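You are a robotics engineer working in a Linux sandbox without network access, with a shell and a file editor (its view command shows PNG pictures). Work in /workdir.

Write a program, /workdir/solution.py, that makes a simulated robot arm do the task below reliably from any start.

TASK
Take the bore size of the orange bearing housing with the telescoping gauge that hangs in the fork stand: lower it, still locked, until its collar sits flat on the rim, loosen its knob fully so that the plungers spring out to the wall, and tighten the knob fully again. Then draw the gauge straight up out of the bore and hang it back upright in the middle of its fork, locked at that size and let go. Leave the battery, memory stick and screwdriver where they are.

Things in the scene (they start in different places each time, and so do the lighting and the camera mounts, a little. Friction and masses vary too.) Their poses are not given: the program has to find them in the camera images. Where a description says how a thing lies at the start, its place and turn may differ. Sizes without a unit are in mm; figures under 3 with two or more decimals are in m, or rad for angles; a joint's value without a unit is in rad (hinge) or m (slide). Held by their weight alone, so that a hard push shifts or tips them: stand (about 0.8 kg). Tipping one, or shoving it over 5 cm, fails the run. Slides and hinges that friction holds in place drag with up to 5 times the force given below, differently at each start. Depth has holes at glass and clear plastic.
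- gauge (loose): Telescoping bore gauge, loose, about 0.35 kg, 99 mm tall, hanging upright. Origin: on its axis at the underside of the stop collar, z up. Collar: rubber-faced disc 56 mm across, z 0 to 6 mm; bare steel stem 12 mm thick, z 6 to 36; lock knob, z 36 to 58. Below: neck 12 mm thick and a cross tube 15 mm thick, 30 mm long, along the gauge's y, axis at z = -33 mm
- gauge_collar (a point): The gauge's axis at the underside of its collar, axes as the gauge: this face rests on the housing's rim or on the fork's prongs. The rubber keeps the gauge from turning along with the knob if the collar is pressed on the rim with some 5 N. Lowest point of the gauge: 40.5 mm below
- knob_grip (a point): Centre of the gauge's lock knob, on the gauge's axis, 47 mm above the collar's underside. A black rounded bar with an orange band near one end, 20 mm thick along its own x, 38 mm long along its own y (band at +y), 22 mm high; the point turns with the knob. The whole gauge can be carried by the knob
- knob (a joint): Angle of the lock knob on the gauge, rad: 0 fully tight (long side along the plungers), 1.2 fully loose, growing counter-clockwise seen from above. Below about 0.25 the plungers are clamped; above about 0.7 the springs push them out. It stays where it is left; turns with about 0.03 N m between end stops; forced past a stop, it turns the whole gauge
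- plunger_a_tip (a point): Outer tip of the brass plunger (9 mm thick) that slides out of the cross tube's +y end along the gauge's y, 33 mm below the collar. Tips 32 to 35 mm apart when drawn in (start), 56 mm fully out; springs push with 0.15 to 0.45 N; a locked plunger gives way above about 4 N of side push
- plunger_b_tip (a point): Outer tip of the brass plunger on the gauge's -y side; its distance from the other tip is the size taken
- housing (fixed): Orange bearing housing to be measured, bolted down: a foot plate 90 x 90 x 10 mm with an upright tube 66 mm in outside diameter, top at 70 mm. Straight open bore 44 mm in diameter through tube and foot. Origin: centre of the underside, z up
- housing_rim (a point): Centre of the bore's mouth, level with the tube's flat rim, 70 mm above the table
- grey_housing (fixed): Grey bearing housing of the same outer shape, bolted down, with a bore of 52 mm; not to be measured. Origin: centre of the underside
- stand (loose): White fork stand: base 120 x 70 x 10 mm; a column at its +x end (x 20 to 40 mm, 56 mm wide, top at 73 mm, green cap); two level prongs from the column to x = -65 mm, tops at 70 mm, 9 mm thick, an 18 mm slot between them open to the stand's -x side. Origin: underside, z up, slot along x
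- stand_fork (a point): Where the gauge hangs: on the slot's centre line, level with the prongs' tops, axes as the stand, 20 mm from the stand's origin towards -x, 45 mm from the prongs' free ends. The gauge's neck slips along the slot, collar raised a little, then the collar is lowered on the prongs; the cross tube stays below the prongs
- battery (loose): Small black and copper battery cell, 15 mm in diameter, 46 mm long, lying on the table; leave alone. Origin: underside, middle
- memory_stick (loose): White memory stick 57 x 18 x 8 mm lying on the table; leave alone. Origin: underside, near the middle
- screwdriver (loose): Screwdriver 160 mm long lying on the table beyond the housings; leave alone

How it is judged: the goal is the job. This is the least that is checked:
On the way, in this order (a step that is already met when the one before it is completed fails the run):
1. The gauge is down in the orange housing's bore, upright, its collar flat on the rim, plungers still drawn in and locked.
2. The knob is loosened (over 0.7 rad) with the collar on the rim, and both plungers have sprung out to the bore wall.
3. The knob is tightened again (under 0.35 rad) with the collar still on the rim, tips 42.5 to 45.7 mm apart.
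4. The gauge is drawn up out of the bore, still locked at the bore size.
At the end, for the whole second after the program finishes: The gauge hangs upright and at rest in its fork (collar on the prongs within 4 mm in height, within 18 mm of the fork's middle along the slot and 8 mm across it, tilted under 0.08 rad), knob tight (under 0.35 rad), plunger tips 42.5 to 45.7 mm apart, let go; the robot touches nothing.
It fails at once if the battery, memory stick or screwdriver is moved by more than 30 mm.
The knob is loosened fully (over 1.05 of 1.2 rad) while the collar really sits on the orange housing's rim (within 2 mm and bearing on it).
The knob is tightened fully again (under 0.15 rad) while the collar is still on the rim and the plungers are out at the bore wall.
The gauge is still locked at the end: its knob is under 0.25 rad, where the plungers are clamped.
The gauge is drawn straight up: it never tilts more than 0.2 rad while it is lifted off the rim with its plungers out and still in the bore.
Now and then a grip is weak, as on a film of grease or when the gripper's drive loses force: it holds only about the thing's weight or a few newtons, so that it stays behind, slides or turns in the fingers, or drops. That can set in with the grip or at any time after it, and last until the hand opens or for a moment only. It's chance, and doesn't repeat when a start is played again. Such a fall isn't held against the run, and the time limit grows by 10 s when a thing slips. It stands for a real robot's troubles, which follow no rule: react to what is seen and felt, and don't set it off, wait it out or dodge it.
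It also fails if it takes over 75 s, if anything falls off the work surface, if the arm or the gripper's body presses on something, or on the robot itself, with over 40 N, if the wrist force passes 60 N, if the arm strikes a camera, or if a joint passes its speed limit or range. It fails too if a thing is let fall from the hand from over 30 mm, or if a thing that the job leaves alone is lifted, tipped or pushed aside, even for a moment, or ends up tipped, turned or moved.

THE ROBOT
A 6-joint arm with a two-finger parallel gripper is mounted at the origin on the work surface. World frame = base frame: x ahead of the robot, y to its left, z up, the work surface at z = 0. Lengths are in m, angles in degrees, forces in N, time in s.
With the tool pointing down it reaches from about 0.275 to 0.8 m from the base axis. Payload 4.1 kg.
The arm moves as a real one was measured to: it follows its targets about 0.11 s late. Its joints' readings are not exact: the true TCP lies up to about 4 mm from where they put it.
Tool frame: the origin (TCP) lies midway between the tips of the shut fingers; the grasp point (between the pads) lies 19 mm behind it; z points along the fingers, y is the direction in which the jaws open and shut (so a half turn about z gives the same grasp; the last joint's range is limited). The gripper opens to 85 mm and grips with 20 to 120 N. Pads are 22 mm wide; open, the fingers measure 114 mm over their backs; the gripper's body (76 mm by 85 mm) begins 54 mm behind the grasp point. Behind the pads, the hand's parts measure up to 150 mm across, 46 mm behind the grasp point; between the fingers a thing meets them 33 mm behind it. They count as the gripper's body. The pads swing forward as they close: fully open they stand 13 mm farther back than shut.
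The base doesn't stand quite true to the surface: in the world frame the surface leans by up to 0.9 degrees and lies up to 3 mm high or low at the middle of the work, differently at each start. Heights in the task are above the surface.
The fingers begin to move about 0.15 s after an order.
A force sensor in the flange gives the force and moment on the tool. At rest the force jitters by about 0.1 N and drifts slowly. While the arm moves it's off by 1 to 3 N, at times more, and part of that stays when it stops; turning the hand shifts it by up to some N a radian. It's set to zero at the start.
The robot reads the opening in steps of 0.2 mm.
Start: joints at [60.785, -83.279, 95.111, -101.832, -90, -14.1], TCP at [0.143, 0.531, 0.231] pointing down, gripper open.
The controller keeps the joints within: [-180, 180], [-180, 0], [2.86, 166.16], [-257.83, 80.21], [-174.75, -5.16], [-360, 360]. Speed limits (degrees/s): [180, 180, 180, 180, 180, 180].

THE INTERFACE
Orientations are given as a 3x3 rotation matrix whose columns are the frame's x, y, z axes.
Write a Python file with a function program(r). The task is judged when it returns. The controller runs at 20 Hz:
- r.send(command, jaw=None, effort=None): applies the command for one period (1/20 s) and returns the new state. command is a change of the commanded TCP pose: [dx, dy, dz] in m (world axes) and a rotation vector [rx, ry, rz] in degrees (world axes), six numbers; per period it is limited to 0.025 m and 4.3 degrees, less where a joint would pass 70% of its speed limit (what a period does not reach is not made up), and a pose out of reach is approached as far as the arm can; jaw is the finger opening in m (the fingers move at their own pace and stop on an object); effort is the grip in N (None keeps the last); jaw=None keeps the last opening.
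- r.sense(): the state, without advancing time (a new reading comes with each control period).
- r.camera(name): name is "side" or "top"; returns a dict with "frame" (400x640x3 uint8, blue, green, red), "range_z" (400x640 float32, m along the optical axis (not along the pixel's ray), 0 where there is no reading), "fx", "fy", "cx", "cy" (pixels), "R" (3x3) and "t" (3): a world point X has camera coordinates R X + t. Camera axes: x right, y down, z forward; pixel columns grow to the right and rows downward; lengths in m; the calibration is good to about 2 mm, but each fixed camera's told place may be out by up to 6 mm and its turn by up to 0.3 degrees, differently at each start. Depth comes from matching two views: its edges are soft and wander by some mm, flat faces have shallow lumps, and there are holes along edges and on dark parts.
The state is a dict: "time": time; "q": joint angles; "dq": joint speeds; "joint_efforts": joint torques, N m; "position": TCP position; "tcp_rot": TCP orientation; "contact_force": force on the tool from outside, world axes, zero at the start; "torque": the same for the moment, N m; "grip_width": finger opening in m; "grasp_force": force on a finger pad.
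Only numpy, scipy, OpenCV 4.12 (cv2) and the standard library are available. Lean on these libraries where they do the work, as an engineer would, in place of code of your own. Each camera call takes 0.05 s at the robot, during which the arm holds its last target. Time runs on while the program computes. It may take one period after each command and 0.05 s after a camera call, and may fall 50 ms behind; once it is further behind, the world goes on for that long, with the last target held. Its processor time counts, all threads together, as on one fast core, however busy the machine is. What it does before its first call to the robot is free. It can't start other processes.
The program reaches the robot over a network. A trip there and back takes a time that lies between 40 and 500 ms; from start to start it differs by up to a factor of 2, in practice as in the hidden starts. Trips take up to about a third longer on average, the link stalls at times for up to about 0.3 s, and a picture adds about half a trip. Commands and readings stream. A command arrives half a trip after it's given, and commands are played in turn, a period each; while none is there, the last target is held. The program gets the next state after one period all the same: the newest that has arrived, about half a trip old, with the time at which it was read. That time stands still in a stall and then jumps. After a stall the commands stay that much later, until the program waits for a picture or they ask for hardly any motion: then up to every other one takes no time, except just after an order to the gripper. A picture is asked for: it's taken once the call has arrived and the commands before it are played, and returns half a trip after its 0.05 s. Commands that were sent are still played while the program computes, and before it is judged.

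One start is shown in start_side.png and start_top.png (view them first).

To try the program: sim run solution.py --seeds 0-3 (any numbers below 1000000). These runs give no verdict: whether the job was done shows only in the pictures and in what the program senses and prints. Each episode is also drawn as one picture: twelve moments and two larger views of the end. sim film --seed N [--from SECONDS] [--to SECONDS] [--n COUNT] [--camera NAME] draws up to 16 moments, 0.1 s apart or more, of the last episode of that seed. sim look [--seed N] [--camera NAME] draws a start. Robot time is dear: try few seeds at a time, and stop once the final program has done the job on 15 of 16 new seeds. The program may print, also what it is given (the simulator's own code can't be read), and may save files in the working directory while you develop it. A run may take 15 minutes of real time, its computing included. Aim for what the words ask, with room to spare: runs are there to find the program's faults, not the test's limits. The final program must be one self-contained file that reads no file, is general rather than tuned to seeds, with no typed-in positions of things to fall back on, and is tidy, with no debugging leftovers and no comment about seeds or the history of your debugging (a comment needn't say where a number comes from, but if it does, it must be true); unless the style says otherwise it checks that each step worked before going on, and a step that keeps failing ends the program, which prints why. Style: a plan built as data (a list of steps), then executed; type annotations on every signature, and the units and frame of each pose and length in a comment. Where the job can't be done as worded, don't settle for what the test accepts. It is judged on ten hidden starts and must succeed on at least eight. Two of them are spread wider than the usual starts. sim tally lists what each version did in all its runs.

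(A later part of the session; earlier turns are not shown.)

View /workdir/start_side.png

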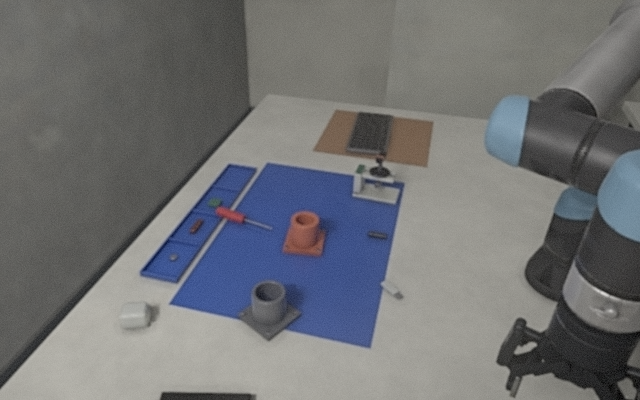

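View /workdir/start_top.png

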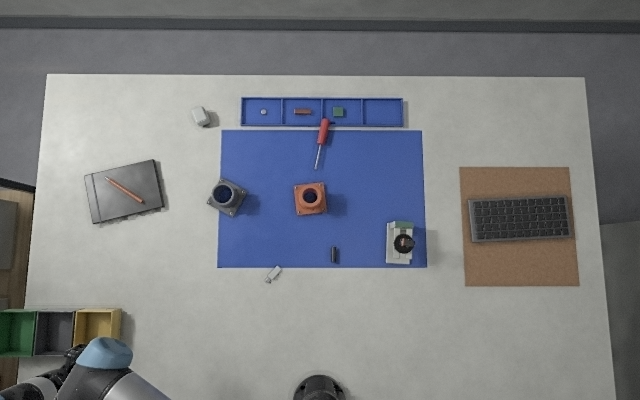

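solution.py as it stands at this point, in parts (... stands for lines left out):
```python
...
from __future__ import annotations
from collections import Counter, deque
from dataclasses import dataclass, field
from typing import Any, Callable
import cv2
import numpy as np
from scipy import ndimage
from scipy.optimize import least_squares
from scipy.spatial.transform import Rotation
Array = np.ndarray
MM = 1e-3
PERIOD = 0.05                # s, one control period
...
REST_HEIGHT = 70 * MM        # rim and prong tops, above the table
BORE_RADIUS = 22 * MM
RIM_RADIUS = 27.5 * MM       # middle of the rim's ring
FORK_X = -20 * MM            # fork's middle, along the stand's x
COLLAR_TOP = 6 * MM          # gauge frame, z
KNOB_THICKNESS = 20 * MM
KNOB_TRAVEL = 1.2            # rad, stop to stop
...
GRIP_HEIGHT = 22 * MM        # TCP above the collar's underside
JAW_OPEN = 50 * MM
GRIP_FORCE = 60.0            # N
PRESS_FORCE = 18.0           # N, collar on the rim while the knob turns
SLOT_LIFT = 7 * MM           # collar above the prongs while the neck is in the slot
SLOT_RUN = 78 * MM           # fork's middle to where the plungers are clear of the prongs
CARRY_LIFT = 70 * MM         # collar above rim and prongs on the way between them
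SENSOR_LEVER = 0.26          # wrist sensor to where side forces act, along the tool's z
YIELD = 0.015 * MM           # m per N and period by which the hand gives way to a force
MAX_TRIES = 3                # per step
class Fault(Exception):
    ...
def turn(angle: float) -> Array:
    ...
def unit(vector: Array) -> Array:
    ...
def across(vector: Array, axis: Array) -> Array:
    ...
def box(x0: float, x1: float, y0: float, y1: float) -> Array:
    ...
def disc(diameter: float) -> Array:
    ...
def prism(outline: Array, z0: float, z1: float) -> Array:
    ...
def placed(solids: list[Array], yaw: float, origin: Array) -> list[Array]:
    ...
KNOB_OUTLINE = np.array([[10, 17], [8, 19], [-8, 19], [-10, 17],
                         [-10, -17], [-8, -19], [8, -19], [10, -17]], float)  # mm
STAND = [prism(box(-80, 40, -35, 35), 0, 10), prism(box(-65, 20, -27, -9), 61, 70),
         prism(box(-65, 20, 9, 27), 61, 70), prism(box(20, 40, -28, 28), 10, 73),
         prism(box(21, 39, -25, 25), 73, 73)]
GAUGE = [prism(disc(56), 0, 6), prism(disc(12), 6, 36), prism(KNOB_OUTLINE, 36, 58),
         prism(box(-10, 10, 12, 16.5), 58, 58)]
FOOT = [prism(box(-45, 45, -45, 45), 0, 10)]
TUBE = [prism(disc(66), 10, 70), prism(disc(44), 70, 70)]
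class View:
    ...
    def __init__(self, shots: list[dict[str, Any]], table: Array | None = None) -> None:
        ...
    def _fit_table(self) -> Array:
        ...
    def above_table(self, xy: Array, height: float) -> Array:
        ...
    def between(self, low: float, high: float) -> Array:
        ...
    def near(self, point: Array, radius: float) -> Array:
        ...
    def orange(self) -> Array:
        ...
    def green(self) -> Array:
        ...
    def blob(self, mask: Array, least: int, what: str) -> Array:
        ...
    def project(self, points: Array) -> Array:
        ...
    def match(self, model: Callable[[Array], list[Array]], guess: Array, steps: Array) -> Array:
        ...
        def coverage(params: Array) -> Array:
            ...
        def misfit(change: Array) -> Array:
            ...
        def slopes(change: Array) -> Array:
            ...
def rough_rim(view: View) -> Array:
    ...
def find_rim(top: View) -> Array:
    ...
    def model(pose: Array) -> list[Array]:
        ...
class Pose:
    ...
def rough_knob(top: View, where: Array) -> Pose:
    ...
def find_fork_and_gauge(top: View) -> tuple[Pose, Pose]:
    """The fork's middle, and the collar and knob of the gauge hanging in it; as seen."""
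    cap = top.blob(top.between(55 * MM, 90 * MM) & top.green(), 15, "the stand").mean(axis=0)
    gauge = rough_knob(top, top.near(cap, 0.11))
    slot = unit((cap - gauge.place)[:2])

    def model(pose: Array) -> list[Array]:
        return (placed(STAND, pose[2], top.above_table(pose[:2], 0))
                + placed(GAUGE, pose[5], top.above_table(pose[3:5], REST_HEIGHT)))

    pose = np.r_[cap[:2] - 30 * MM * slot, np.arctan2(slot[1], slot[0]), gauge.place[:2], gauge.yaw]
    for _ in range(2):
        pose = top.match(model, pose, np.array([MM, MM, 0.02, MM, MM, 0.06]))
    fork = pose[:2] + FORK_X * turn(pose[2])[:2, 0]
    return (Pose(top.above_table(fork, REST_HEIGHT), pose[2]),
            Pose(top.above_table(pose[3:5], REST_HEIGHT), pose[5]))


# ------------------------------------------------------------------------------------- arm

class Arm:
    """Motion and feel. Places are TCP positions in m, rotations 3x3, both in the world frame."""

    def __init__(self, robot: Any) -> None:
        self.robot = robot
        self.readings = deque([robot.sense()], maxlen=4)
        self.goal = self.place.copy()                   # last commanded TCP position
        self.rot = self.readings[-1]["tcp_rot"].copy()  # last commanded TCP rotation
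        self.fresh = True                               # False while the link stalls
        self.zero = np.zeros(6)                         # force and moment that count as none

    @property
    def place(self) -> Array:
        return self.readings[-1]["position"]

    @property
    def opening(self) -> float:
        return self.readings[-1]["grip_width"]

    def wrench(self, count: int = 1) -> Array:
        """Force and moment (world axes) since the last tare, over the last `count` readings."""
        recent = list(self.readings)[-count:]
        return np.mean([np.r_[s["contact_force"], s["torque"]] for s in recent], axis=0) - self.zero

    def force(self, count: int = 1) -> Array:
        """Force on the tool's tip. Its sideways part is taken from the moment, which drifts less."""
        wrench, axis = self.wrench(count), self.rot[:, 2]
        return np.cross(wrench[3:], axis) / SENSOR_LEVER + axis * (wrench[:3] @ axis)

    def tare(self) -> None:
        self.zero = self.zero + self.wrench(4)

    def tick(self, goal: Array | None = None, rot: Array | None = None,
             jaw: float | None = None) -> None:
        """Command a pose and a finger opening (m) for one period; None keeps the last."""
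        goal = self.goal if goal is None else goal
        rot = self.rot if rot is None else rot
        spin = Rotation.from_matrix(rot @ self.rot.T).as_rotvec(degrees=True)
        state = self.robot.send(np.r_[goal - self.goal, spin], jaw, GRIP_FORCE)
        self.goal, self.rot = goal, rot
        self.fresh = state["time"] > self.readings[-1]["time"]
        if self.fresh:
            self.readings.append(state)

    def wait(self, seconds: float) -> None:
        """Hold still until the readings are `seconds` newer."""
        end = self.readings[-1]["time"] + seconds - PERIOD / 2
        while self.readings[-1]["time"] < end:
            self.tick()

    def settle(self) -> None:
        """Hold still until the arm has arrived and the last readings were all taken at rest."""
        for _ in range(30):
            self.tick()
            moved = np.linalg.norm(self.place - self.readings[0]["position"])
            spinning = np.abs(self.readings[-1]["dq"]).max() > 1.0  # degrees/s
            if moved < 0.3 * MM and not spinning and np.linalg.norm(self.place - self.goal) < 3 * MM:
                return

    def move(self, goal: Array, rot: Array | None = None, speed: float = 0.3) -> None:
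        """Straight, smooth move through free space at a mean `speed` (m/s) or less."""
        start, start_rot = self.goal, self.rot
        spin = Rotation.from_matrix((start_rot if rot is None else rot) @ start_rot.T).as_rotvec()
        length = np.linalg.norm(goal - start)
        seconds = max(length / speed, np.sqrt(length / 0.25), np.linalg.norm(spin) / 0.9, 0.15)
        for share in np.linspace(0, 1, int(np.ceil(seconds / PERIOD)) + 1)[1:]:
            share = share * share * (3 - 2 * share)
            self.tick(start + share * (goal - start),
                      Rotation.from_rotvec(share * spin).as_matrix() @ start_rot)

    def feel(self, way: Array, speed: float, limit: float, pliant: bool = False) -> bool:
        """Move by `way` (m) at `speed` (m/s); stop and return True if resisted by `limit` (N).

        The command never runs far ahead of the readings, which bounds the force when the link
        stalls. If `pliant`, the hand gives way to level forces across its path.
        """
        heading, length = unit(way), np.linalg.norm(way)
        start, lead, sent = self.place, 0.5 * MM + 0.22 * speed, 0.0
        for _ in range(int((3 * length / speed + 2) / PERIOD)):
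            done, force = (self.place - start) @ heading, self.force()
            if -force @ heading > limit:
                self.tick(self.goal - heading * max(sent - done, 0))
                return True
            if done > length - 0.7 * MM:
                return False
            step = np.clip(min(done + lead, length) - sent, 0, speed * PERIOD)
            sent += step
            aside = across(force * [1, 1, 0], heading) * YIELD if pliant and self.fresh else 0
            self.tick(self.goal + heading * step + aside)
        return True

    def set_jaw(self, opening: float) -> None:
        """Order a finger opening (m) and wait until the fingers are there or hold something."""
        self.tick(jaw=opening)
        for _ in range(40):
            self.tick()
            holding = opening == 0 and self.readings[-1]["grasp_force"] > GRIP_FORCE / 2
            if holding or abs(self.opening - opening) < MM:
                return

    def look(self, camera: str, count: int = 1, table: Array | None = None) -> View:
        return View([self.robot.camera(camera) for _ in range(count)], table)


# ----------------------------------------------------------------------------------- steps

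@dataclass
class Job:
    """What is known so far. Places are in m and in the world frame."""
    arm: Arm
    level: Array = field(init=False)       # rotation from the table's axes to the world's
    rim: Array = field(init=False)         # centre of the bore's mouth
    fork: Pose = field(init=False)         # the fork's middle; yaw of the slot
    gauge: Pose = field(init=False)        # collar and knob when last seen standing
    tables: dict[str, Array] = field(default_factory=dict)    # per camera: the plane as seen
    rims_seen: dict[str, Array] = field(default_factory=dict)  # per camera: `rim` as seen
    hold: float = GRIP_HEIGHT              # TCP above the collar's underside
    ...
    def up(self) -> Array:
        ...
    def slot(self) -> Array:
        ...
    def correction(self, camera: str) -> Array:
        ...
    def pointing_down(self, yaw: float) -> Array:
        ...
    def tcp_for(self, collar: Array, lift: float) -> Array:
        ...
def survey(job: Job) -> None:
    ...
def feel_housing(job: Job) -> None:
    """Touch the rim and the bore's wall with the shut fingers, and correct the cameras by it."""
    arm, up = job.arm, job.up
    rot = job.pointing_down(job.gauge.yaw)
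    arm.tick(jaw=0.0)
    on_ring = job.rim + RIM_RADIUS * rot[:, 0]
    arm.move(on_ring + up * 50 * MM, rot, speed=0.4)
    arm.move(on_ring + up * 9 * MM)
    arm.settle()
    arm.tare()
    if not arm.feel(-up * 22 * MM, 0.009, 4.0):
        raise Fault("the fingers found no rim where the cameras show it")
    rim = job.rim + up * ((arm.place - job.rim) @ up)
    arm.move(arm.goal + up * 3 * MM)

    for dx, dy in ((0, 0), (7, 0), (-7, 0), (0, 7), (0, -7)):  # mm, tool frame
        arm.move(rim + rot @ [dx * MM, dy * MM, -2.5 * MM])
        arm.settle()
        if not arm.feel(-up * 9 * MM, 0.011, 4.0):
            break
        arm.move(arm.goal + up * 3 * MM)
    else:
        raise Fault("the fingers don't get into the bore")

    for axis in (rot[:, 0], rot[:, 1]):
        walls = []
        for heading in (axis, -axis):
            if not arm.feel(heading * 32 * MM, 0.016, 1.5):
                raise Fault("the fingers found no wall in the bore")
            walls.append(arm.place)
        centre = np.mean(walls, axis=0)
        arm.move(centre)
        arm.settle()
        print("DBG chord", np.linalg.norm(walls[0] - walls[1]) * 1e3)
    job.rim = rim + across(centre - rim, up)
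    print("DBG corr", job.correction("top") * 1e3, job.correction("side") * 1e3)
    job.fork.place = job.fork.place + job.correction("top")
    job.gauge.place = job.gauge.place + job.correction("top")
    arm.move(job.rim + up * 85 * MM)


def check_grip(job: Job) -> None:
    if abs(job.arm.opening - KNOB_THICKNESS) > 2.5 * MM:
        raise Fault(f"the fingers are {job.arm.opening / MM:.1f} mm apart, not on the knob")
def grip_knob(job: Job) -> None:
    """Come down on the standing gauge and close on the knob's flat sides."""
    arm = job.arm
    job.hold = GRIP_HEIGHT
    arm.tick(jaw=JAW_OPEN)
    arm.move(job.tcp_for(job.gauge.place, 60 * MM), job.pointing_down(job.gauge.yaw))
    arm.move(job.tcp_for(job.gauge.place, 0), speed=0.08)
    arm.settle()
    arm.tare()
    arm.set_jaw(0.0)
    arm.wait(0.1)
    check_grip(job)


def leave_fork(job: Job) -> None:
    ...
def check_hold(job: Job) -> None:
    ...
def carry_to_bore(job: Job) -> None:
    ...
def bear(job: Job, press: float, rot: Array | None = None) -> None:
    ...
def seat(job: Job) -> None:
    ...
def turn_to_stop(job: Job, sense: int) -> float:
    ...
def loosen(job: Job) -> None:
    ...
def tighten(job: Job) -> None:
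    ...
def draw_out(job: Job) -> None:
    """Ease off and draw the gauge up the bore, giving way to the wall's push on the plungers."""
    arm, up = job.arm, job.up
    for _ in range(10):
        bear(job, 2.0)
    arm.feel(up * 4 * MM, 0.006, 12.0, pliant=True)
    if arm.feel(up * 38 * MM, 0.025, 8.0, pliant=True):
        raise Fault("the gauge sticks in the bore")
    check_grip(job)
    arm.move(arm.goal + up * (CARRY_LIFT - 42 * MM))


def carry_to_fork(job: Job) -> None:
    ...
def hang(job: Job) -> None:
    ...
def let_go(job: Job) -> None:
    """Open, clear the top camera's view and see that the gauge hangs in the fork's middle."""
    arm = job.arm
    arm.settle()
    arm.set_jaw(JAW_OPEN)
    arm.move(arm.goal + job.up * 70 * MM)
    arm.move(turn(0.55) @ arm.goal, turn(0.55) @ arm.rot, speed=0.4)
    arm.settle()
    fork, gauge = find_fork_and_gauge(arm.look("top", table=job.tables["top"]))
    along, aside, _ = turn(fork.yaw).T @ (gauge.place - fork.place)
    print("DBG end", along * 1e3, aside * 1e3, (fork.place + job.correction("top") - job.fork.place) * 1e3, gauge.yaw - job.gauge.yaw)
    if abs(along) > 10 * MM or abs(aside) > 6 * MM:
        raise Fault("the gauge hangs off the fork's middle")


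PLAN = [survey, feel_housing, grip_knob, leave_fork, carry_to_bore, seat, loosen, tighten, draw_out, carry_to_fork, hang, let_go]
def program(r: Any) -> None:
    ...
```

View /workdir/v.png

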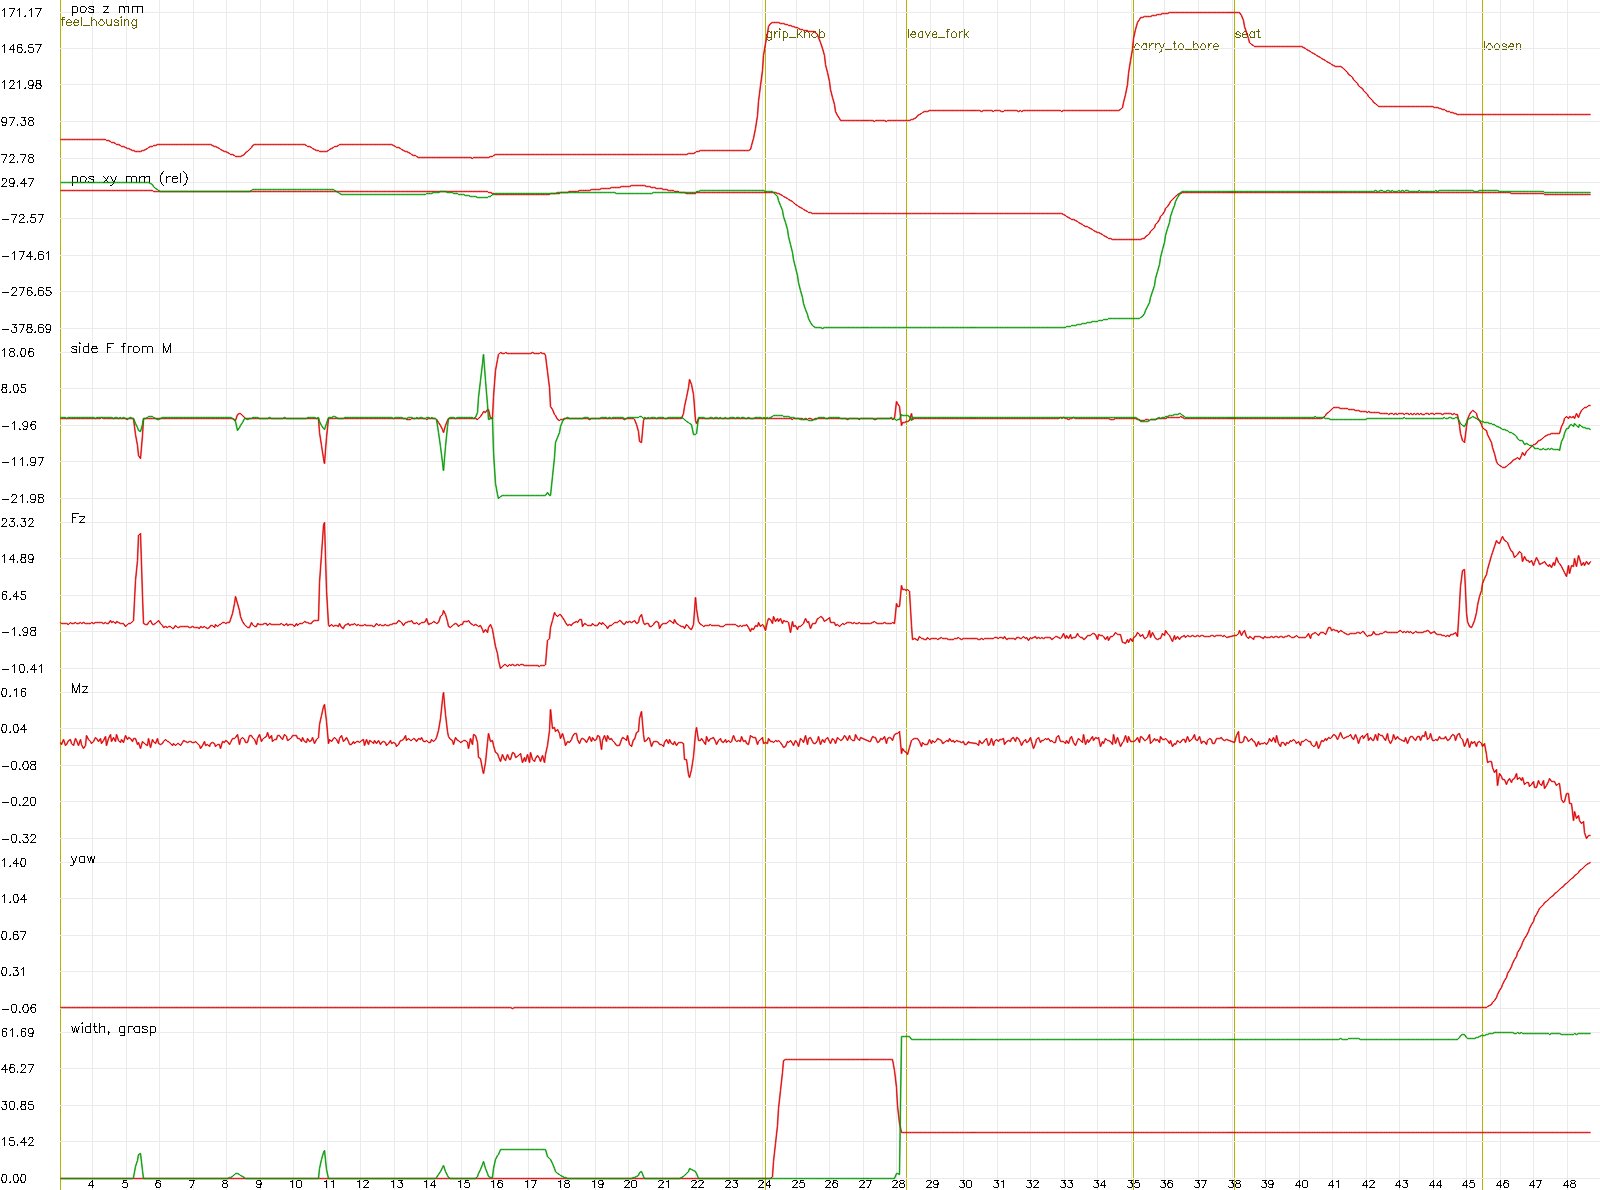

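```bash
cd /workdir; sed -i 's/, speed=0.4)/)/; s/speed: float = 0.3)/speed: float = 0.32)/' solution.py; cat solution.py wrap.py > dev.py && sim run dev.py --seeds 0-1 | tee out.txt; python3 pl.py $(grep -m1 LOG out.txt | awk '{print $2}') 3 60
```

View /workdir/v.png

```text
seed 0: ran (49.02 s, 0.29 s of it while the program computed)
  peaks (forces smoothed over 0.04 s; joint_speed as a share of its limit): {'wrist_N': 24.86, 'joint_speed': 0.32}
  printed:
    LOG data/r71270686.pkl
    DBG 0.0 survey
    DBG 0.0 feel_housing
    DBG chord 20.00898323670142
    DBG chord 24.920795748220538
    DBG corr [-7.26 -1.51  1.26] [ 1.3  -3.82  6.76]
    DBG 12.7 grip_knob
    DBG 15.7 leave_fork
    DBG weight [-0.08  0.   -3.47]
    DBG 18.6 carry_to_bore
    DBG hold 23.376172967347163 22.0 294 187
    DBG 20.4 seat
    DBG seat [-0.21 -0.12  0.23] [-2.57 -1.12  9.9 ]
    DBG 25.6 loosen
    DBG stop 1.1231049514460076 1.214999999999999 0.06724997959344706 0.17451142222682384 [ 0.71  0.4  -0.19]
    DBG 28.4 tighten
    DBG stop 1.213022457264247 1.3049999999999984 0.023075481258893964 0.14092050099201506 [-1.07 -0.59  0.01]
    DBG 31.4 draw_out
    DBG 38.1 carry_to_fork
    DBG hold 22.628642099881503 22.0 139 84
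    DBG 39.8 hang
    DBG hang [-0.01  0.02  0.2 ]
    DBG 44.5 let_go
    DBG end -0.7493311594128306 0.20389273221195256 [-0.82 -0.43 -0.  ] -0.09756811225233963
seed 1: ran (48.88 s, 0.33 s of it while the program computed)
  peaks (forces smoothed over 0.04 s; joint_speed as a share of its limit): {'wrist_N': 26.13, 'joint_speed': 0.49}
  printed:
    LOG data/r71255027.pkl
    DBG 0.0 survey
    DBG 0.0 feel_housing
    DBG chord 21.352708899568775
    DBG chord 0.29887354662376614
    DBG corr [12.23 -5.78  4.71] [10.55  4.35  3.69]
    DBG 11.5 grip_knob
    DBG 14.2 leave_fork
    DBG weight [-0.09 -0.09 -5.13]
    DBG 19.5 carry_to_bore
    DBG hold 20.5132859718551 22.0 139 71
    DBG 20.9 seat
    DBG seat [-1.42 -0.79 -1.28] [-3.16  1.08 10.55]
    DBG 26.3 loosen
    DBG stop 1.0799933483511837 1.1399999999999995 0.13428551189278787 0.32908652639711267 [-0.45 -0.43 -0.2 ]
    DBG 28.7 tighten
    DBG stop 1.2155207652132411 1.2749999999999986 0.003111375058501638 0.12365661081181469 [ 0.35  0.53 -0.01]
    DBG 31.6 draw_out
    DBG 38.2 carry_to_fork
    DBG hold 19.44996920472783 22.0 89 38
    DBG 39.6 hang
    DBG hang [-0.07  0.05  0.43]
    DBG 44.3 let_go
    DBG end 1.5634984784500627 0.6176625715684846 [ 6.99  1.76 -0.08] -0.16381520669530356
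seed 0 drawn, picture: /workdir/pics/film_22_0.png
seed 1 drawn, picture: /workdir/pics/film_22_1.png
2 run
```

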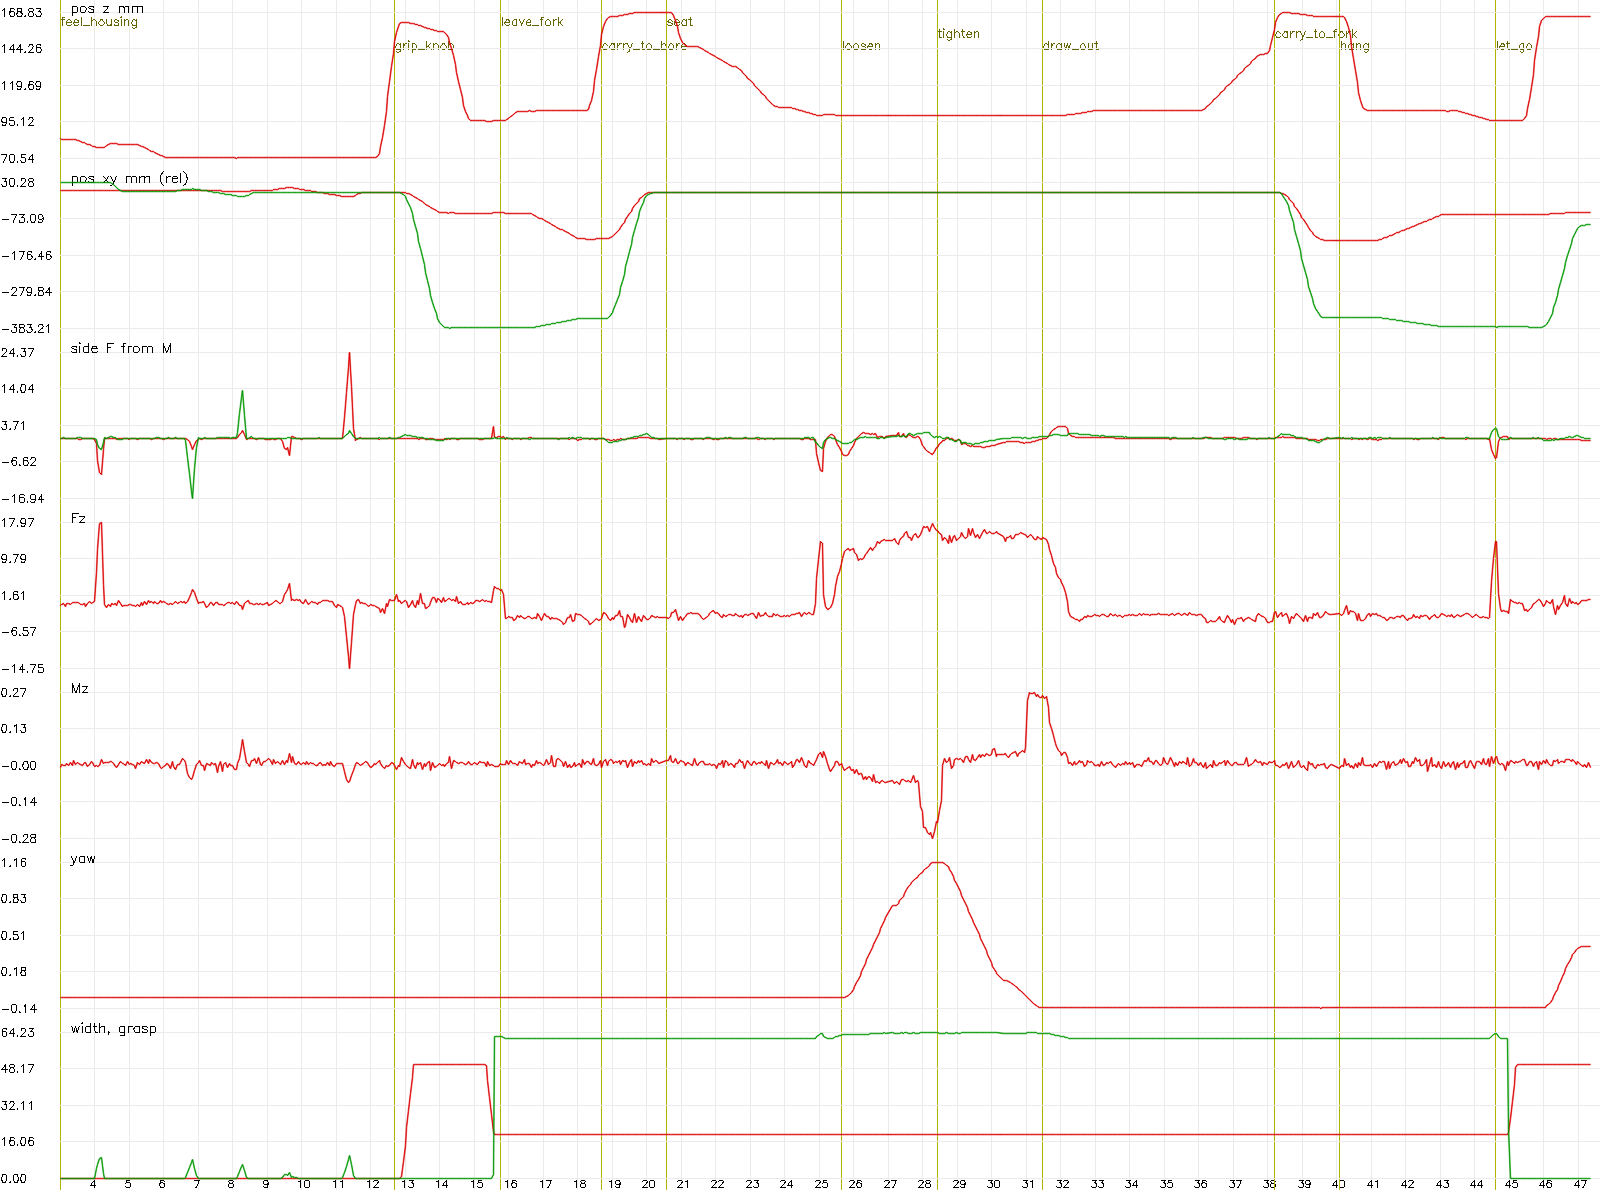

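```bash
cd /workdir; python3 - <<'E'
import pickle,numpy as np
np.set_printoptions(precision=2,suppress=True,linewidth=200)
for l in pickle.load(open('data/r71255027.pkl','rb'))['log']:
    if 9.3<l['time']<10.8: print(round(l['time'],2),l['cmd']*1e3,l['position']*1e3,np.array([-l['torque'][1],l['torque'][0]])/.26,l['contact_force'])
E
python3 - <<'E'
s=open('/workdir/solution.py').read()
old=s[s.index("        heading, length = unit(way)"):s.index("    def set_jaw")]
new='''        heading, length = unit(way), np.linalg.norm(way)
        start, lead, sent = self.place, 0.7 * MM + 0.22 * speed, 0.0
        for _ in range(int((3 * length / speed + 2) / PERIOD)):
            done, force = (self.place - start) @ heading, self.force()
            if -force @ heading > limit:
                self.tick(self.goal - heading * max(sent - done, 0))
                return True
            if sent > length - 0.01 * MM and done > length - 1.5 * MM:
                return False
            step = np.clip(min(done + lead, length) - sent, 0, speed * PERIOD)
            sent += step
            aside = across(force * [1, 1, 0], heading) * YIELD if pliant and self.fresh else 0
            self.tick(self.goal + heading * step + aside)
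        return True

'''
s=s.replace(old,new)
old=s[s.index("    for axis in (rot[:, 0], rot[:, 1]):"):s.index("    job.rim = rim + across")]
new='''    for axis in (rot[:, 0], rot[:, 1]):
        walls = []
        for heading in (axis, -axis):
            if not arm.feel(heading * 30 * MM, 0.015, 1.5):
                raise Fault("the fingers found no wall in the bore")
            walls.append(arm.place)
            arm.move(arm.place - heading * 7 * MM)
            arm.settle()
        centre = np.mean(walls, axis=0)
        arm.move(centre)
        play = np.linalg.norm(walls[0] - walls[1])
        print("DBG chord", play * 1e3)
    if abs(play - 24 * MM) > 3 * MM:
        raise Fault(f"the fingers have {play / MM:.1f} mm of play, which is not this bore's")
'''
s=s.replace(old,new)
s=s.replace('''    arm.tare()
    if not arm.feel(-up * 13 * MM''','''    arm.tare()
    job.sag = arm.place - arm.goal
    if not arm.feel(-up * 13 * MM''')
s=s.replace('''    for _ in range(10):
        bear(job, 2.0)
    arm.feel(up * 4 * MM, 0.006, 12.0, pliant=True)
''','''    arm.move(arm.place - job.sag, speed=0.003)
    arm.feel(up * 4 * MM, 0.008, 12.0, pliant=True)
''')
s=s.replace("    hold: float = GRIP_HEIGHT ","    sag: Array = field(init=False)         # TCP less its command while the gauge hangs free\n    hold: float = GRIP_HEIGHT ")
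open('/workdir/solution.py','w').write(s)
E
cat > show.py <<'E'

def show(job):
    a=job.arm; back=a.goal; R=a.rot
    a.move(back+job.up*0.1); a.move(np.array([0.43,0.507,0.385]), job.pointing_down(np.pi/2-0.001+0.0)@np.eye(3) if job.gauge.yaw>0 else job.pointing_down(-np.pi/2+0.001)); a.settle()
    a.look('side',4); a.move(back+job.up*0.1,R); a.move(back)
PLAN.insert(PLAN.index(draw_out)+1,show)
E
cat solution.py show.py wrap.py > dev.py && sim run dev.py --seeds 1-4 | tee out.txt
```

```text
9.31 [ 566.14 -112.37   65.45] [ 566.2  -112.47   65.48] [0.08 0.06] [ 1.76  2.88 -0.05]
9.36 [ 566.14 -112.37   65.45] [ 566.17 -112.42   65.48] [0.03 0.04] [1.67 2.53 0.02]
9.41 [ 566.14 -112.37   65.45] [ 566.16 -112.39   65.47] [0.11 0.05] [1.78 2.8  0.4 ]
9.46 [ 566.89 -112.09   65.44] [ 566.16 -112.36   65.48] [0.06 0.05] [ 1.89  2.46 -0.37]
9.51 [ 567.64 -111.81   65.43] [ 566.15 -112.35   65.45] [0.08 0.02] [1.68 2.52 0.02]
9.56 [ 568.39 -111.52   65.42] [ 566.19 -112.39   65.46] [-0.02  0.01] [1.94 2.48 0.35]
9.61 [ 569.14 -111.24   65.42] [ 566.52 -112.27   65.49] [0.04 0.06] [1.47 2.69 0.46]
9.66 [ 569.88 -110.96   65.41] [ 567.06 -112.07   65.46] [0.04 0.07] [1.55 2.09 0.61]
9.71 [ 570.63 -110.67   65.4 ] [ 567.7  -111.8    65.42] [0.14 0.05] [1.93 2.93 0.47]
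9.76 [ 571.38 -110.39   65.39] [ 568.45 -111.51   65.45] [0.03 0.05] [1.21 2.42 0.68]
9.81 [ 572.13 -110.11   65.38] [ 569.16 -111.24   65.41] [0.11 0.08] [0.84 1.97 0.66]
9.86 [ 572.88 -109.82   65.37] [ 569.95 -110.95   65.46] [ 0.11 -0.01] [ 0.96  2.01 -0.2 ]
9.91 [ 573.62 -109.54   65.36] [ 570.66 -110.69   65.4 ] [ 0.09 -0.04] [ 0.45  2.2  -0.25]
9.96 [ 574.37 -109.26   65.36] [ 571.41 -110.38   65.4 ] [ 0.09 -0.07] [ 0.83  1.72 -0.53]
10.01 [ 575.12 -108.97   65.35] [ 572.15 -110.1    65.38] [ 0.08 -0.  ] [ 1.27  2.06 -0.45]
10.06 [ 575.87 -108.69   65.34] [ 572.93 -109.83   65.4 ] [ 0.08 -0.02] [1.62 2.37 0.05]
10.11 [ 576.62 -108.4    65.33] [ 573.65 -109.55   65.36] [0.12 0.02] [1.13 2.11 0.64]
10.16 [ 577.36 -108.12   65.32] [ 574.41 -109.27   65.39] [-0.11 -0.1 ] [1.53 1.49 0.51]
10.21 [ 578.11 -107.84   65.31] [ 575.1  -109.04   65.36] [-3.21 -0.9 ] [-1.24  1.04  3.31]
10.26 [ 575.07 -108.99   65.35] [ 575.68 -108.87   65.4 ] [-7.51 -1.59] [-5.65  0.48  7.09]
10.31 [ 574.32 -109.27   65.36] [ 576.34 -108.73   65.53] [-7.3  -1.87] [-5.59  0.24  7.02]
10.36 [ 573.57 -109.56   65.36] [ 577.   -108.59   65.63] [-4.96 -1.65] [-3.08  0.65  5.73]
10.41 [ 572.82 -109.84   65.37] [ 576.54 -108.78   65.64] [2.39 0.11] [4.21 2.11 2.47]
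10.46 [ 575.84 -108.7    65.34] [ 575.64 -108.99   65.67] [2.01 0.53] [3.96 3.27 2.3 ]
10.51 [ 575.8  -108.76   65.39] [ 574.64 -109.26   65.55] [0.76 0.19] [3.33 3.   0.9 ]
10.56 [ 575.71 -108.87   65.48] [ 573.87 -109.48   65.46] [-0.36 -0.16] [ 0.96  2.46 -0.54]
10.61 [ 575.66 -108.93   65.53] [ 574.42 -109.21   65.38] [-0.12 -0.08] [ 2.5   2.6  -0.85]
10.66 [ 575.66 -108.93   65.53] [ 575.13 -109.04   65.45] [-2.82 -0.46] [-1.02  1.99  2.79]
10.71 [ 575.66 -108.93   65.53] [ 575.36 -109.03   65.52] [-4.17 -0.53] [-2.19  1.81  2.85]
10.76 [ 575.66 -108.93   65.53] [ 575.5  -109.05   65.61] [-3.16 -0.3 ] [-1.66  1.86  2.65]
seed 1: ran (52.17 s, 0.44 s of it while the program computed)
  peaks (forces smoothed over 0.04 s; joint_speed as a share of its limit): {'wrist_N': 26.16, 'joint_speed': 0.49}
  printed:
    LOG data/r74176129.pkl
    DBG 0.0 survey
    DBG 0.0 feel_housing
    DBG chord 21.43777952682369
    DBG chord 24.388970845342513
    DBG corr [  0.94 -10.     4.82] [-0.74  0.14  3.8 ]
    DBG 14.0 grip_knob
    DBG 16.7 leave_fork
    DBG weight [-0.09 -0.08 -5.04]
    DBG 19.6 carry_to_bore
    DBG hold 20.513977820433542 22.0 160 94
    DBG 21.0 seat
    DBG seat [-0.11  0.17 -1.34] [-0.99  1.07  9.45]
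    DBG 26.5 loosen
    DBG stop 1.0803790308792076 1.1399999999999995 0.10829633219194387 0.2313390613949264 [-0.2  -0.17 -0.22]
    DBG 28.9 tighten
    DBG stop 1.230388362431516 1.2899999999999985 0.019822915990253424 0.20000407428505637 [0.02 0.25 0.  ]
    DBG 31.8 draw_out
    DBG 35.0 show
    DBG 41.6 carry_to_fork
    DBG hold 20.30998326923667 22.0 90 58
    DBG 43.0 hang
    DBG hang [0.01 0.11 0.33]
    DBG 47.6 let_go
    DBG end -1.285614548249091 0.15353217398503405 [-1.49 -0.59  0.02] -0.1553485729560003
seed 2: ran (50.62 s, 0.36 s of it while the program computed)
  peaks (forces smoothed over 0.04 s; joint_speed as a share of its limit): {'wrist_N': 19.14, 'joint_speed': 0.56}
  printed:
    LOG data/r74145578.pkl
    DBG 0.0 survey
    DBG 0.0 feel_housing
    DBG chord 18.155977469182258
    DBG chord 26.380444773892236
    DBG corr [-8.2  -2.35  1.54] [-8.16 -7.09  6.24]
    DBG 12.5 grip_knob
    DBG 16.1 leave_fork
    DBG weight [-0.06  0.09 -5.42]
    DBG 18.9 carry_to_bore
    DBG hold 23.267952395052923 22.0 373 200
    DBG 21.1 seat
    DBG seat [-0.23 -0.22  0.19] [-3.52 -1.83 10.19]
    DBG 26.2 loosen
    DBG stop 1.2028568608133254 1.2599999999999987 0.06523060693908408 0.17308971877157683 [ 3.11 -0.   -0.26]
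    DBG 29.0 tighten
    DBG stop 1.217577863505058 1.2749999999999986 0.0889108922058836 0.1941056191736114 [-3.41 -0.16  0.04]
    DBG 31.8 draw_out
    DBG 35.1 show
    DBG 39.6 carry_to_fork
    DBG hold 22.925600605084085 22.0 114 66
    DBG 41.8 hang
    DBG hang [-0.05  0.01 -0.06]
    DBG 46.3 let_go
    DBG end -1.0573771157101692 0.9914097846951461 [ 1.23 -1.08 -0.  ] -0.10947794218638862
seed 3: ran (52.44 s, 0.32 s of it while the program computed)
  peaks (forces smoothed over 0.04 s; joint_speed as a share of its limit): {'wrist_N': 25.83, 'joint_speed': 0.6}
  printed:
    LOG data/r74145596.pkl
    DBG 0.0 survey
    DBG 0.0 feel_housing
    DBG chord 21.66390198916315
    DBG chord 26.976640041610523
    DBG corr [-2.    3.12  0.05] [ 2.37 -6.62 -2.52]
    DBG 14.6 grip_knob
    DBG 18.0 leave_fork
    DBG weight [ 0.05 -0.1  -5.  ]
    DBG 20.7 carry_to_bore
    DBG hold 25.33586271859257 22.0 206 145
    DBG 22.8 seat
    DBG seat [-0.21 -0.07  1.7 ] [-3.51 -0.42 10.76]
    DBG 27.7 loosen
    DBG stop 1.1028946207496144 1.1549999999999994 0.04211079425047019 0.1852872497612829 [ 0.29  0.22 -0.16]
    DBG 30.1 tighten
    DBG stop 1.2228350233229826 1.2749999999999986 0.023110375488245627 0.13497685858702096 [-0.46 -0.21 -0.01]
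    DBG 33.0 draw_out
    DBG 36.2 show
    DBG 41.6 carry_to_fork
    DBG hold 22.017071817193354 22.0 87 54
    DBG 43.7 hang
    DBG hang [0.02 0.11 0.12]
    DBG 48.1 let_go
    DBG end 0.08322935342529747 -0.18237202750157683 [-0.41  0.09 -0.01] -0.10385907109966466
seed 4: ran (51.13 s, 0.37 s of it while the program computed)
  peaks (forces smoothed over 0.04 s; joint_speed as a share of its limit): {'wrist_N': 22.55, 'joint_speed': 0.52}
  printed:
    LOG data/r74145613.pkl
    DBG 0.0 survey
    DBG 0.0 feel_housing
    DBG chord 21.016801904526297
    DBG chord 24.46005839140796
    DBG corr [1.81 0.81 7.72] [-2.5   0.52  8.5 ]
    DBG 13.9 grip_knob
    DBG 16.5 leave_fork
    DBG weight [-0.14 -0.01 -5.41]
    DBG 19.4 carry_to_bore
    DBG hold 23.493580205789428 22.0 161 104
    DBG 20.7 seat
    DBG seat [-0.17  0.03 -0.33] [-2.39  0.8  10.94]
    DBG 25.9 loosen
    DBG stop 1.158140838715853 1.214999999999999 0.03582429517417424 0.18920669025056652 [ 0.92  0.16 -0.19]
    DBG 28.5 tighten
    DBG stop 1.2328210875879433 1.2899999999999985 0.027025487610412267 0.23993459945413953 [-1.25 -0.1   0.05]
    DBG 31.4 draw_out
    DBG 34.7 show
    DBG 40.9 carry_to_fork
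    DBG hold 22.283883179439254 22.0 89 59
    DBG 42.2 hang
    DBG hang [-0.11  0.09  0.26]
    DBG 46.7 let_go
    DBG end -0.1774871499985985 0.45256866467137846 [-1.43  0.09  0.01] -0.11918824086249352
seed 1 drawn, picture: /workdir/pics/film_26_1.png
seed 2 drawn, picture: /workdir/pics/film_26_2.png
seed 3 drawn, picture: /workdir/pics/film_26_3.png
seed 4 drawn, picture: /workdir/pics/film_26_4.png
4 run
```

```bash
cd /workdir; cat > spread.py <<'E'
import pickle,sys,numpy as np,cv2,solution as S
rows=[]
for f in sys.argv[1:]:
    P=[p for p in pickle.load(open(f,'rb'))['pics'] if p[0]=='show']
    if not P: continue
    v=S.View([p[2] for p in P],np.zeros(3)); st=P[0][3]; ax=st['tcp_rot'][:,0]; dn=st['tcp_rot'][:,2]
    a=np.arange(-40,40,.2)*1e-3; b=np.arange(0,80,.2)*1e-3
    px=v.project(st['position']+a[None,:,None]*ax+b[:,None,None]*dn).astype(np.float32)
    im=cv2.remap(v.image,px[...,0],px[...,1],cv2.INTER_CUBIC)
    sig=im[...,2]-im[...,0]; sig=sig-np.median(sig[-20:])
    prof=cv2.blur(sig,(1,11)); best=(0,0)
    for r in range(200,380):
        p=prof[r]; lv=np.percentile(p[p>0.3*p.max()],60) if p.max()>25 else 1e9; k=np.where(p>0.5*lv)[0]
        if len(k) and k[-1]-k[0]>best[0]: best=(k[-1]-k[0],r,k[0],k[-1])
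    im=np.clip(im*1.5,0,255).astype(np.uint8); cv2.line(im,(best[2],best[1]),(best[3],best[1]),(0,255,0)); print(f,best[0]*.2); rows.append(im)
cv2.imwrite('v.png',np.hstack(rows))
E
python3 spread.py $(grep LOG out.txt | awk '{print $2}'); cp v.png v1.png; python3 pl.py data/r74145578.pkl 24 36
```

View /workdir/v1.png

View /workdir/v.png

```text
data/r74176129.pkl 79.80000000000001
data/r74145578.pkl 79.80000000000001
data/r74145596.pkl 58.800000000000004
data/r74145613.pkl 68.2
```

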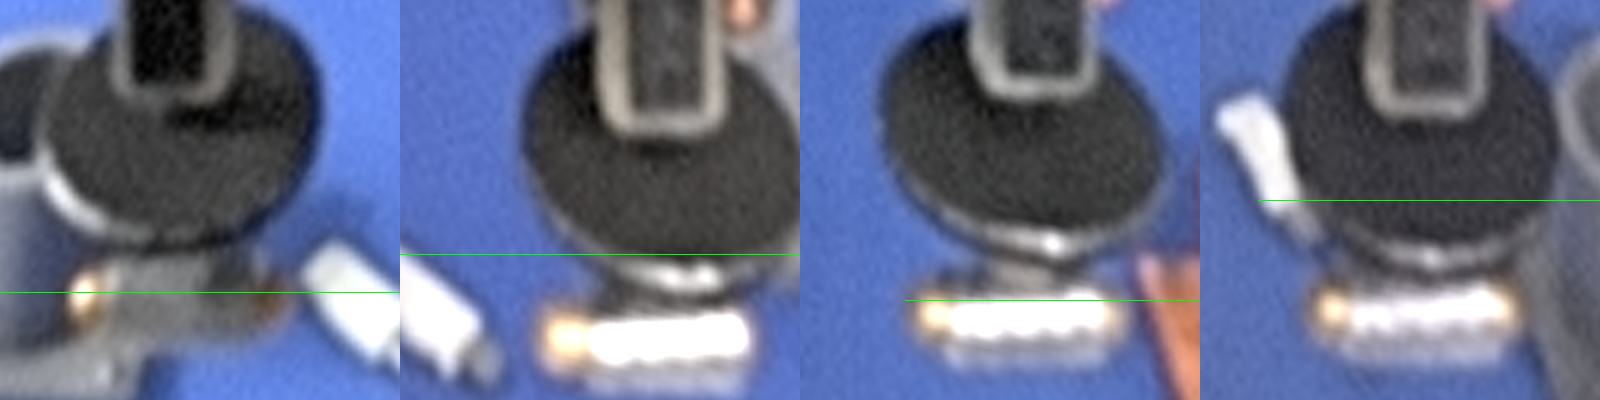

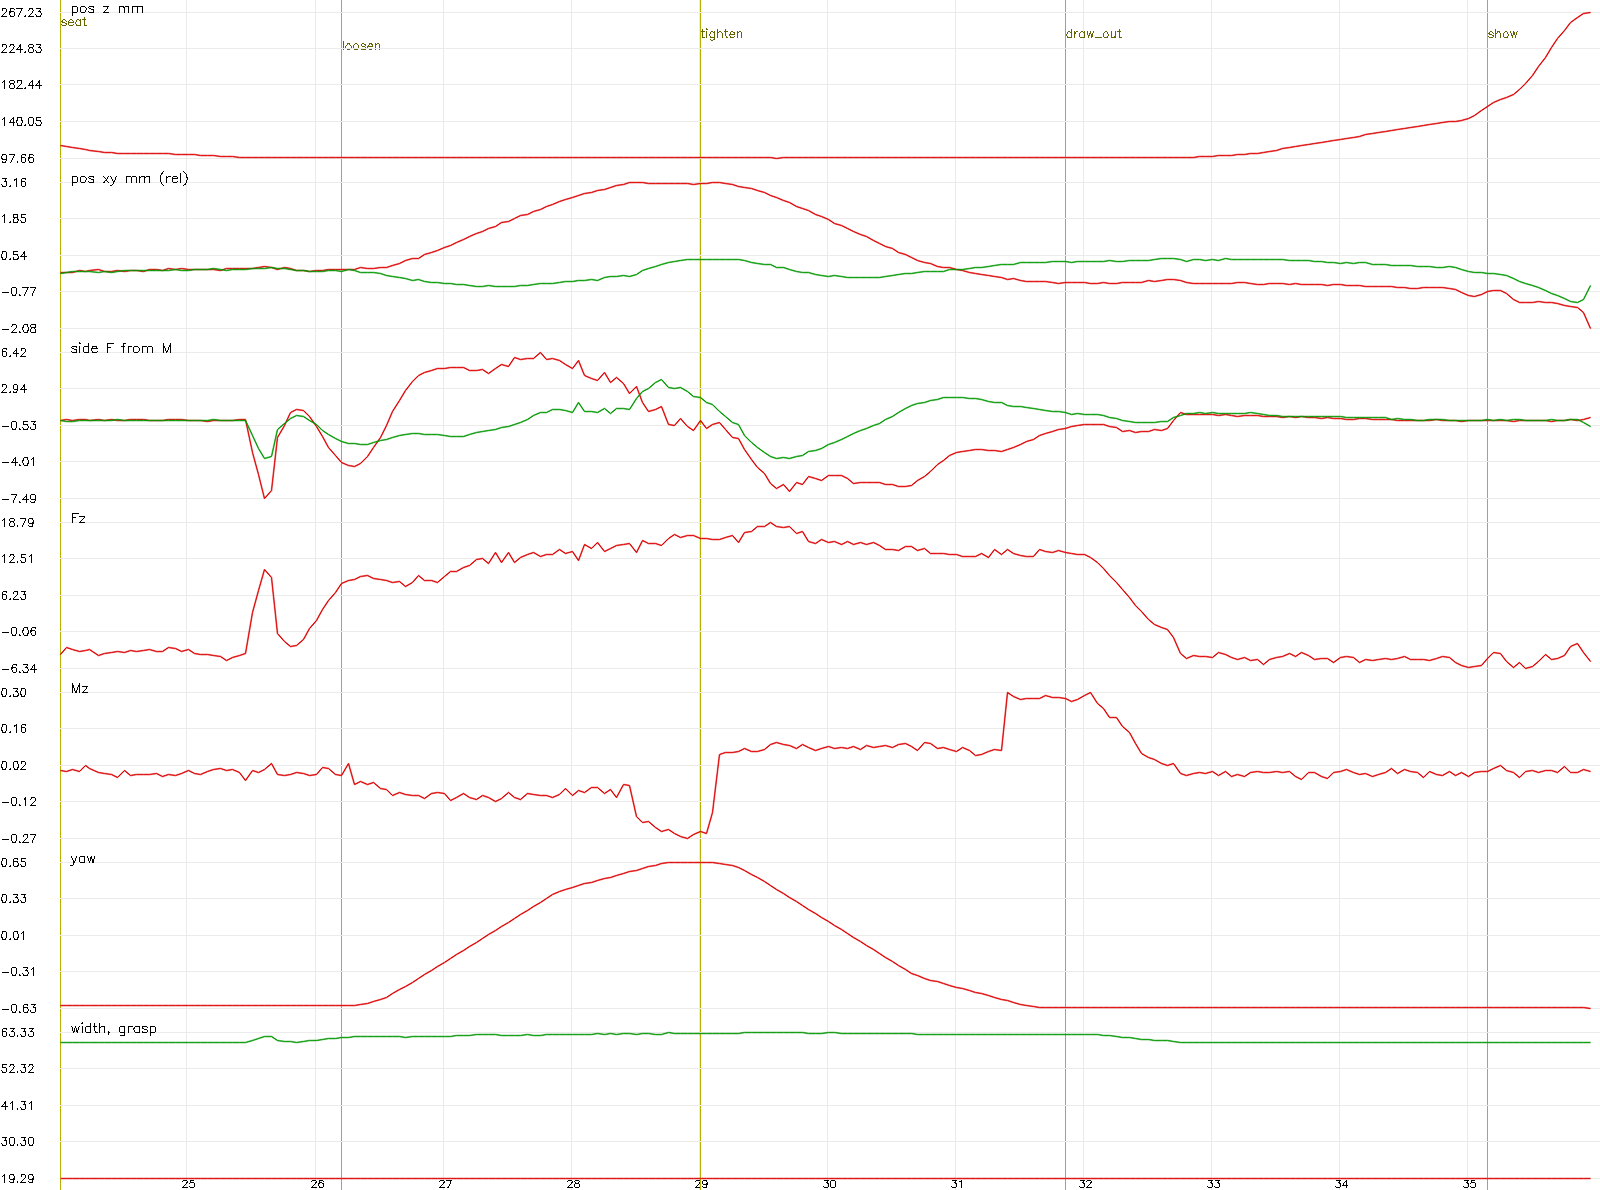

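```bash
cd /workdir; cat > t5.py <<'E'
import pickle,glob,numpy as np,solution as S
MM=1e-3
np.set_printoptions(precision=2,suppress=True,linewidth=200)
for f in sorted(glob.glob('data/e*.pkl')):
    d=pickle.load(open(f,'rb')); o=[]
    for n in ('closed','lifted','out','over'):
        p=d['pics'][n]; side=S.View([p['side']],np.zeros(3)); points=side.cloud.reshape(-1,3)-p['s']['position']
        drop,radius=-points[:,2],np.linalg.norm(points[:,:2],axis=1)
        drop = drop[(radius > 10 * MM) & (radius < 28 * MM) & (drop > 6 * MM) & (drop < 55 * MM)]
        crowd = np.abs(drop[:, None] - drop) < 2.5 * MM
        o.append((round(1e3*drop[crowd[crowd.sum(axis=1).argmax()]].mean()+6,1),len(drop)))
    print(o)
for l in pickle.load(open('data/r74145596.pkl','rb'))['log']:
    F=np.array([-l['torque'][1],l['torque'][0]])/.26
    if 9.8<l['time']<14 and np.abs(F).max()>0.3: print(round(l['time'],2),l['cmd']*1e3,l['position']*1e3,F,l['contact_force'])
E
python3 t5.py
cat > piv.py <<'E'
import pickle,glob,sys,numpy as np,solution as S
np.set_printoptions(precision=2,suppress=True,linewidth=200)
for f in sorted(glob.glob('data/r*.pkl')):
    d=pickle.load(open(f,'rb')); L=[l for l in d['log'] if l['tag']=='tighten']
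    if not L or len(L)>90: continue
    a,b=L[0],L[-1]; R=(b['tcp_rot']@a['tcp_rot'].T)[:2,:2]; D=(b['position']-a['position'])[:2]
    e=R@np.linalg.solve(R-np.eye(2),D)
    top=S.View([p[2] for p in d['pics'][:2]]); fk,g=S.find_fork_and_gauge(top); rim=S.find_rim(top)
    print(f,'tcp-axis (jaw,long)',S.turn(g.yaw)[:2,:2].T@e*1e3,'gauge-fork',(S.turn(fk.yaw).T@(g.place-fk.place))[:2]*1e3,'dist',(rim-g.place)[:2])
E
python3 piv.py
```

```text
[(np.float64(31.3), 227), (np.float64(32.0), 246), (np.float64(28.8), 139), (np.float64(32.2), 299)]
[(np.float64(21.9), 143), (np.float64(25.3), 143), (np.float64(21.6), 83), (np.float64(21.8), 91)]
10.92 [629.01 181.88  66.08] [626.43 182.11  66.03] [-0.41 -0.01] [-1.36 -0.49 -0.38]
10.97 [629.76 181.81  66.1 ] [626.92 182.08  65.97] [-9.46 -0.3 ] [-10.17  -0.19   4.82]
11.02 [626.91 182.08  66.05] [627.22 182.06  65.97] [-16.93  -0.98] [-17.21  -1.05   9.11]
11.07 [625.87 182.18  66.01] [627.48 182.08  65.94] [-24.53  -1.47] [-24.95  -1.65  13.25]
11.12 [623.58 182.4   65.94] [627.31 182.13  66.01] [-18.96  -1.42] [-18.78  -1.54  10.24]
11.17 [621.29 182.62  65.87] [626.78 182.18  66.02] [-5.61 -0.37] [-5.91 -0.57  1.68]
11.32 [620.25 182.72  65.84] [622.5  182.51  65.93] [-0.3  -0.09] [-1.05 -0.63 -1.89]
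11.37 [620.25 182.72  65.84] [621.26 182.65  65.87] [-0.33  0.01] [-0.4   0.23 -0.53]
13.12 [597.85 184.85  65.44] [600.7  184.56  65.6 ] [ 6.42 -0.33] [ 5.79 -0.42 -3.91]
13.17 [600.68 184.58  65.49] [600.36 184.54  65.67] [13.18 -0.01] [12.56 -0.05 -7.83]
13.22 [601.72 184.47  65.54] [600.05 184.54  65.74] [20.2   0.41] [ 19.51  -0.15 -12.13]
13.27 [604.   184.23  65.64] [600.24 184.48  65.73] [16.16  0.53] [ 15.22   0.08 -10.61]
13.32 [606.28 183.99  65.75] [600.8  184.42  65.62] [4.7  0.01] [ 4.26 -0.36 -3.22]
13.37 [607.32 183.88  65.8 ] [601.59 184.39  65.51] [-1.56  0.03] [-1.3  -0.12 -0.08]
13.92 [612.78 183.39  65.82] [607.58 183.87  65.83] [-0.33 -0.01] [-0.61  0.34 -1.07]
13.97 [613.79 183.3   65.82] [608.42 183.78  65.83] [-0.31  0.04] [-0.96 -0.01 -1.02]
data/r71255027.pkl tcp-axis (jaw,long) [-0.08  0.57] gauge-fork [-2.3  -1.25] dist [-0.04  0.19]
data/r71270686.pkl tcp-axis (jaw,long) [-0.18 -0.99] gauge-fork [ 3.8  -1.16] dist [0.06 0.38]
data/r74145578.pkl tcp-axis (jaw,long) [-0.02 -3.01] gauge-fork [ 1.34 -2.23] dist [0.06 0.57]
data/r74145596.pkl tcp-axis (jaw,long) [ 0.03 -0.47] gauge-fork [-4.32 -1.71] dist [0.12 0.49]
data/r74145613.pkl tcp-axis (jaw,long) [-0.19 -1.08] gauge-fork [ 2.46 -1.39] dist [-0.04  0.19]
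data/r74176129.pkl tcp-axis (jaw,long) [-0.07  0.08] gauge-fork [-2.3  -1.25] dist [-0.04  0.19]
```

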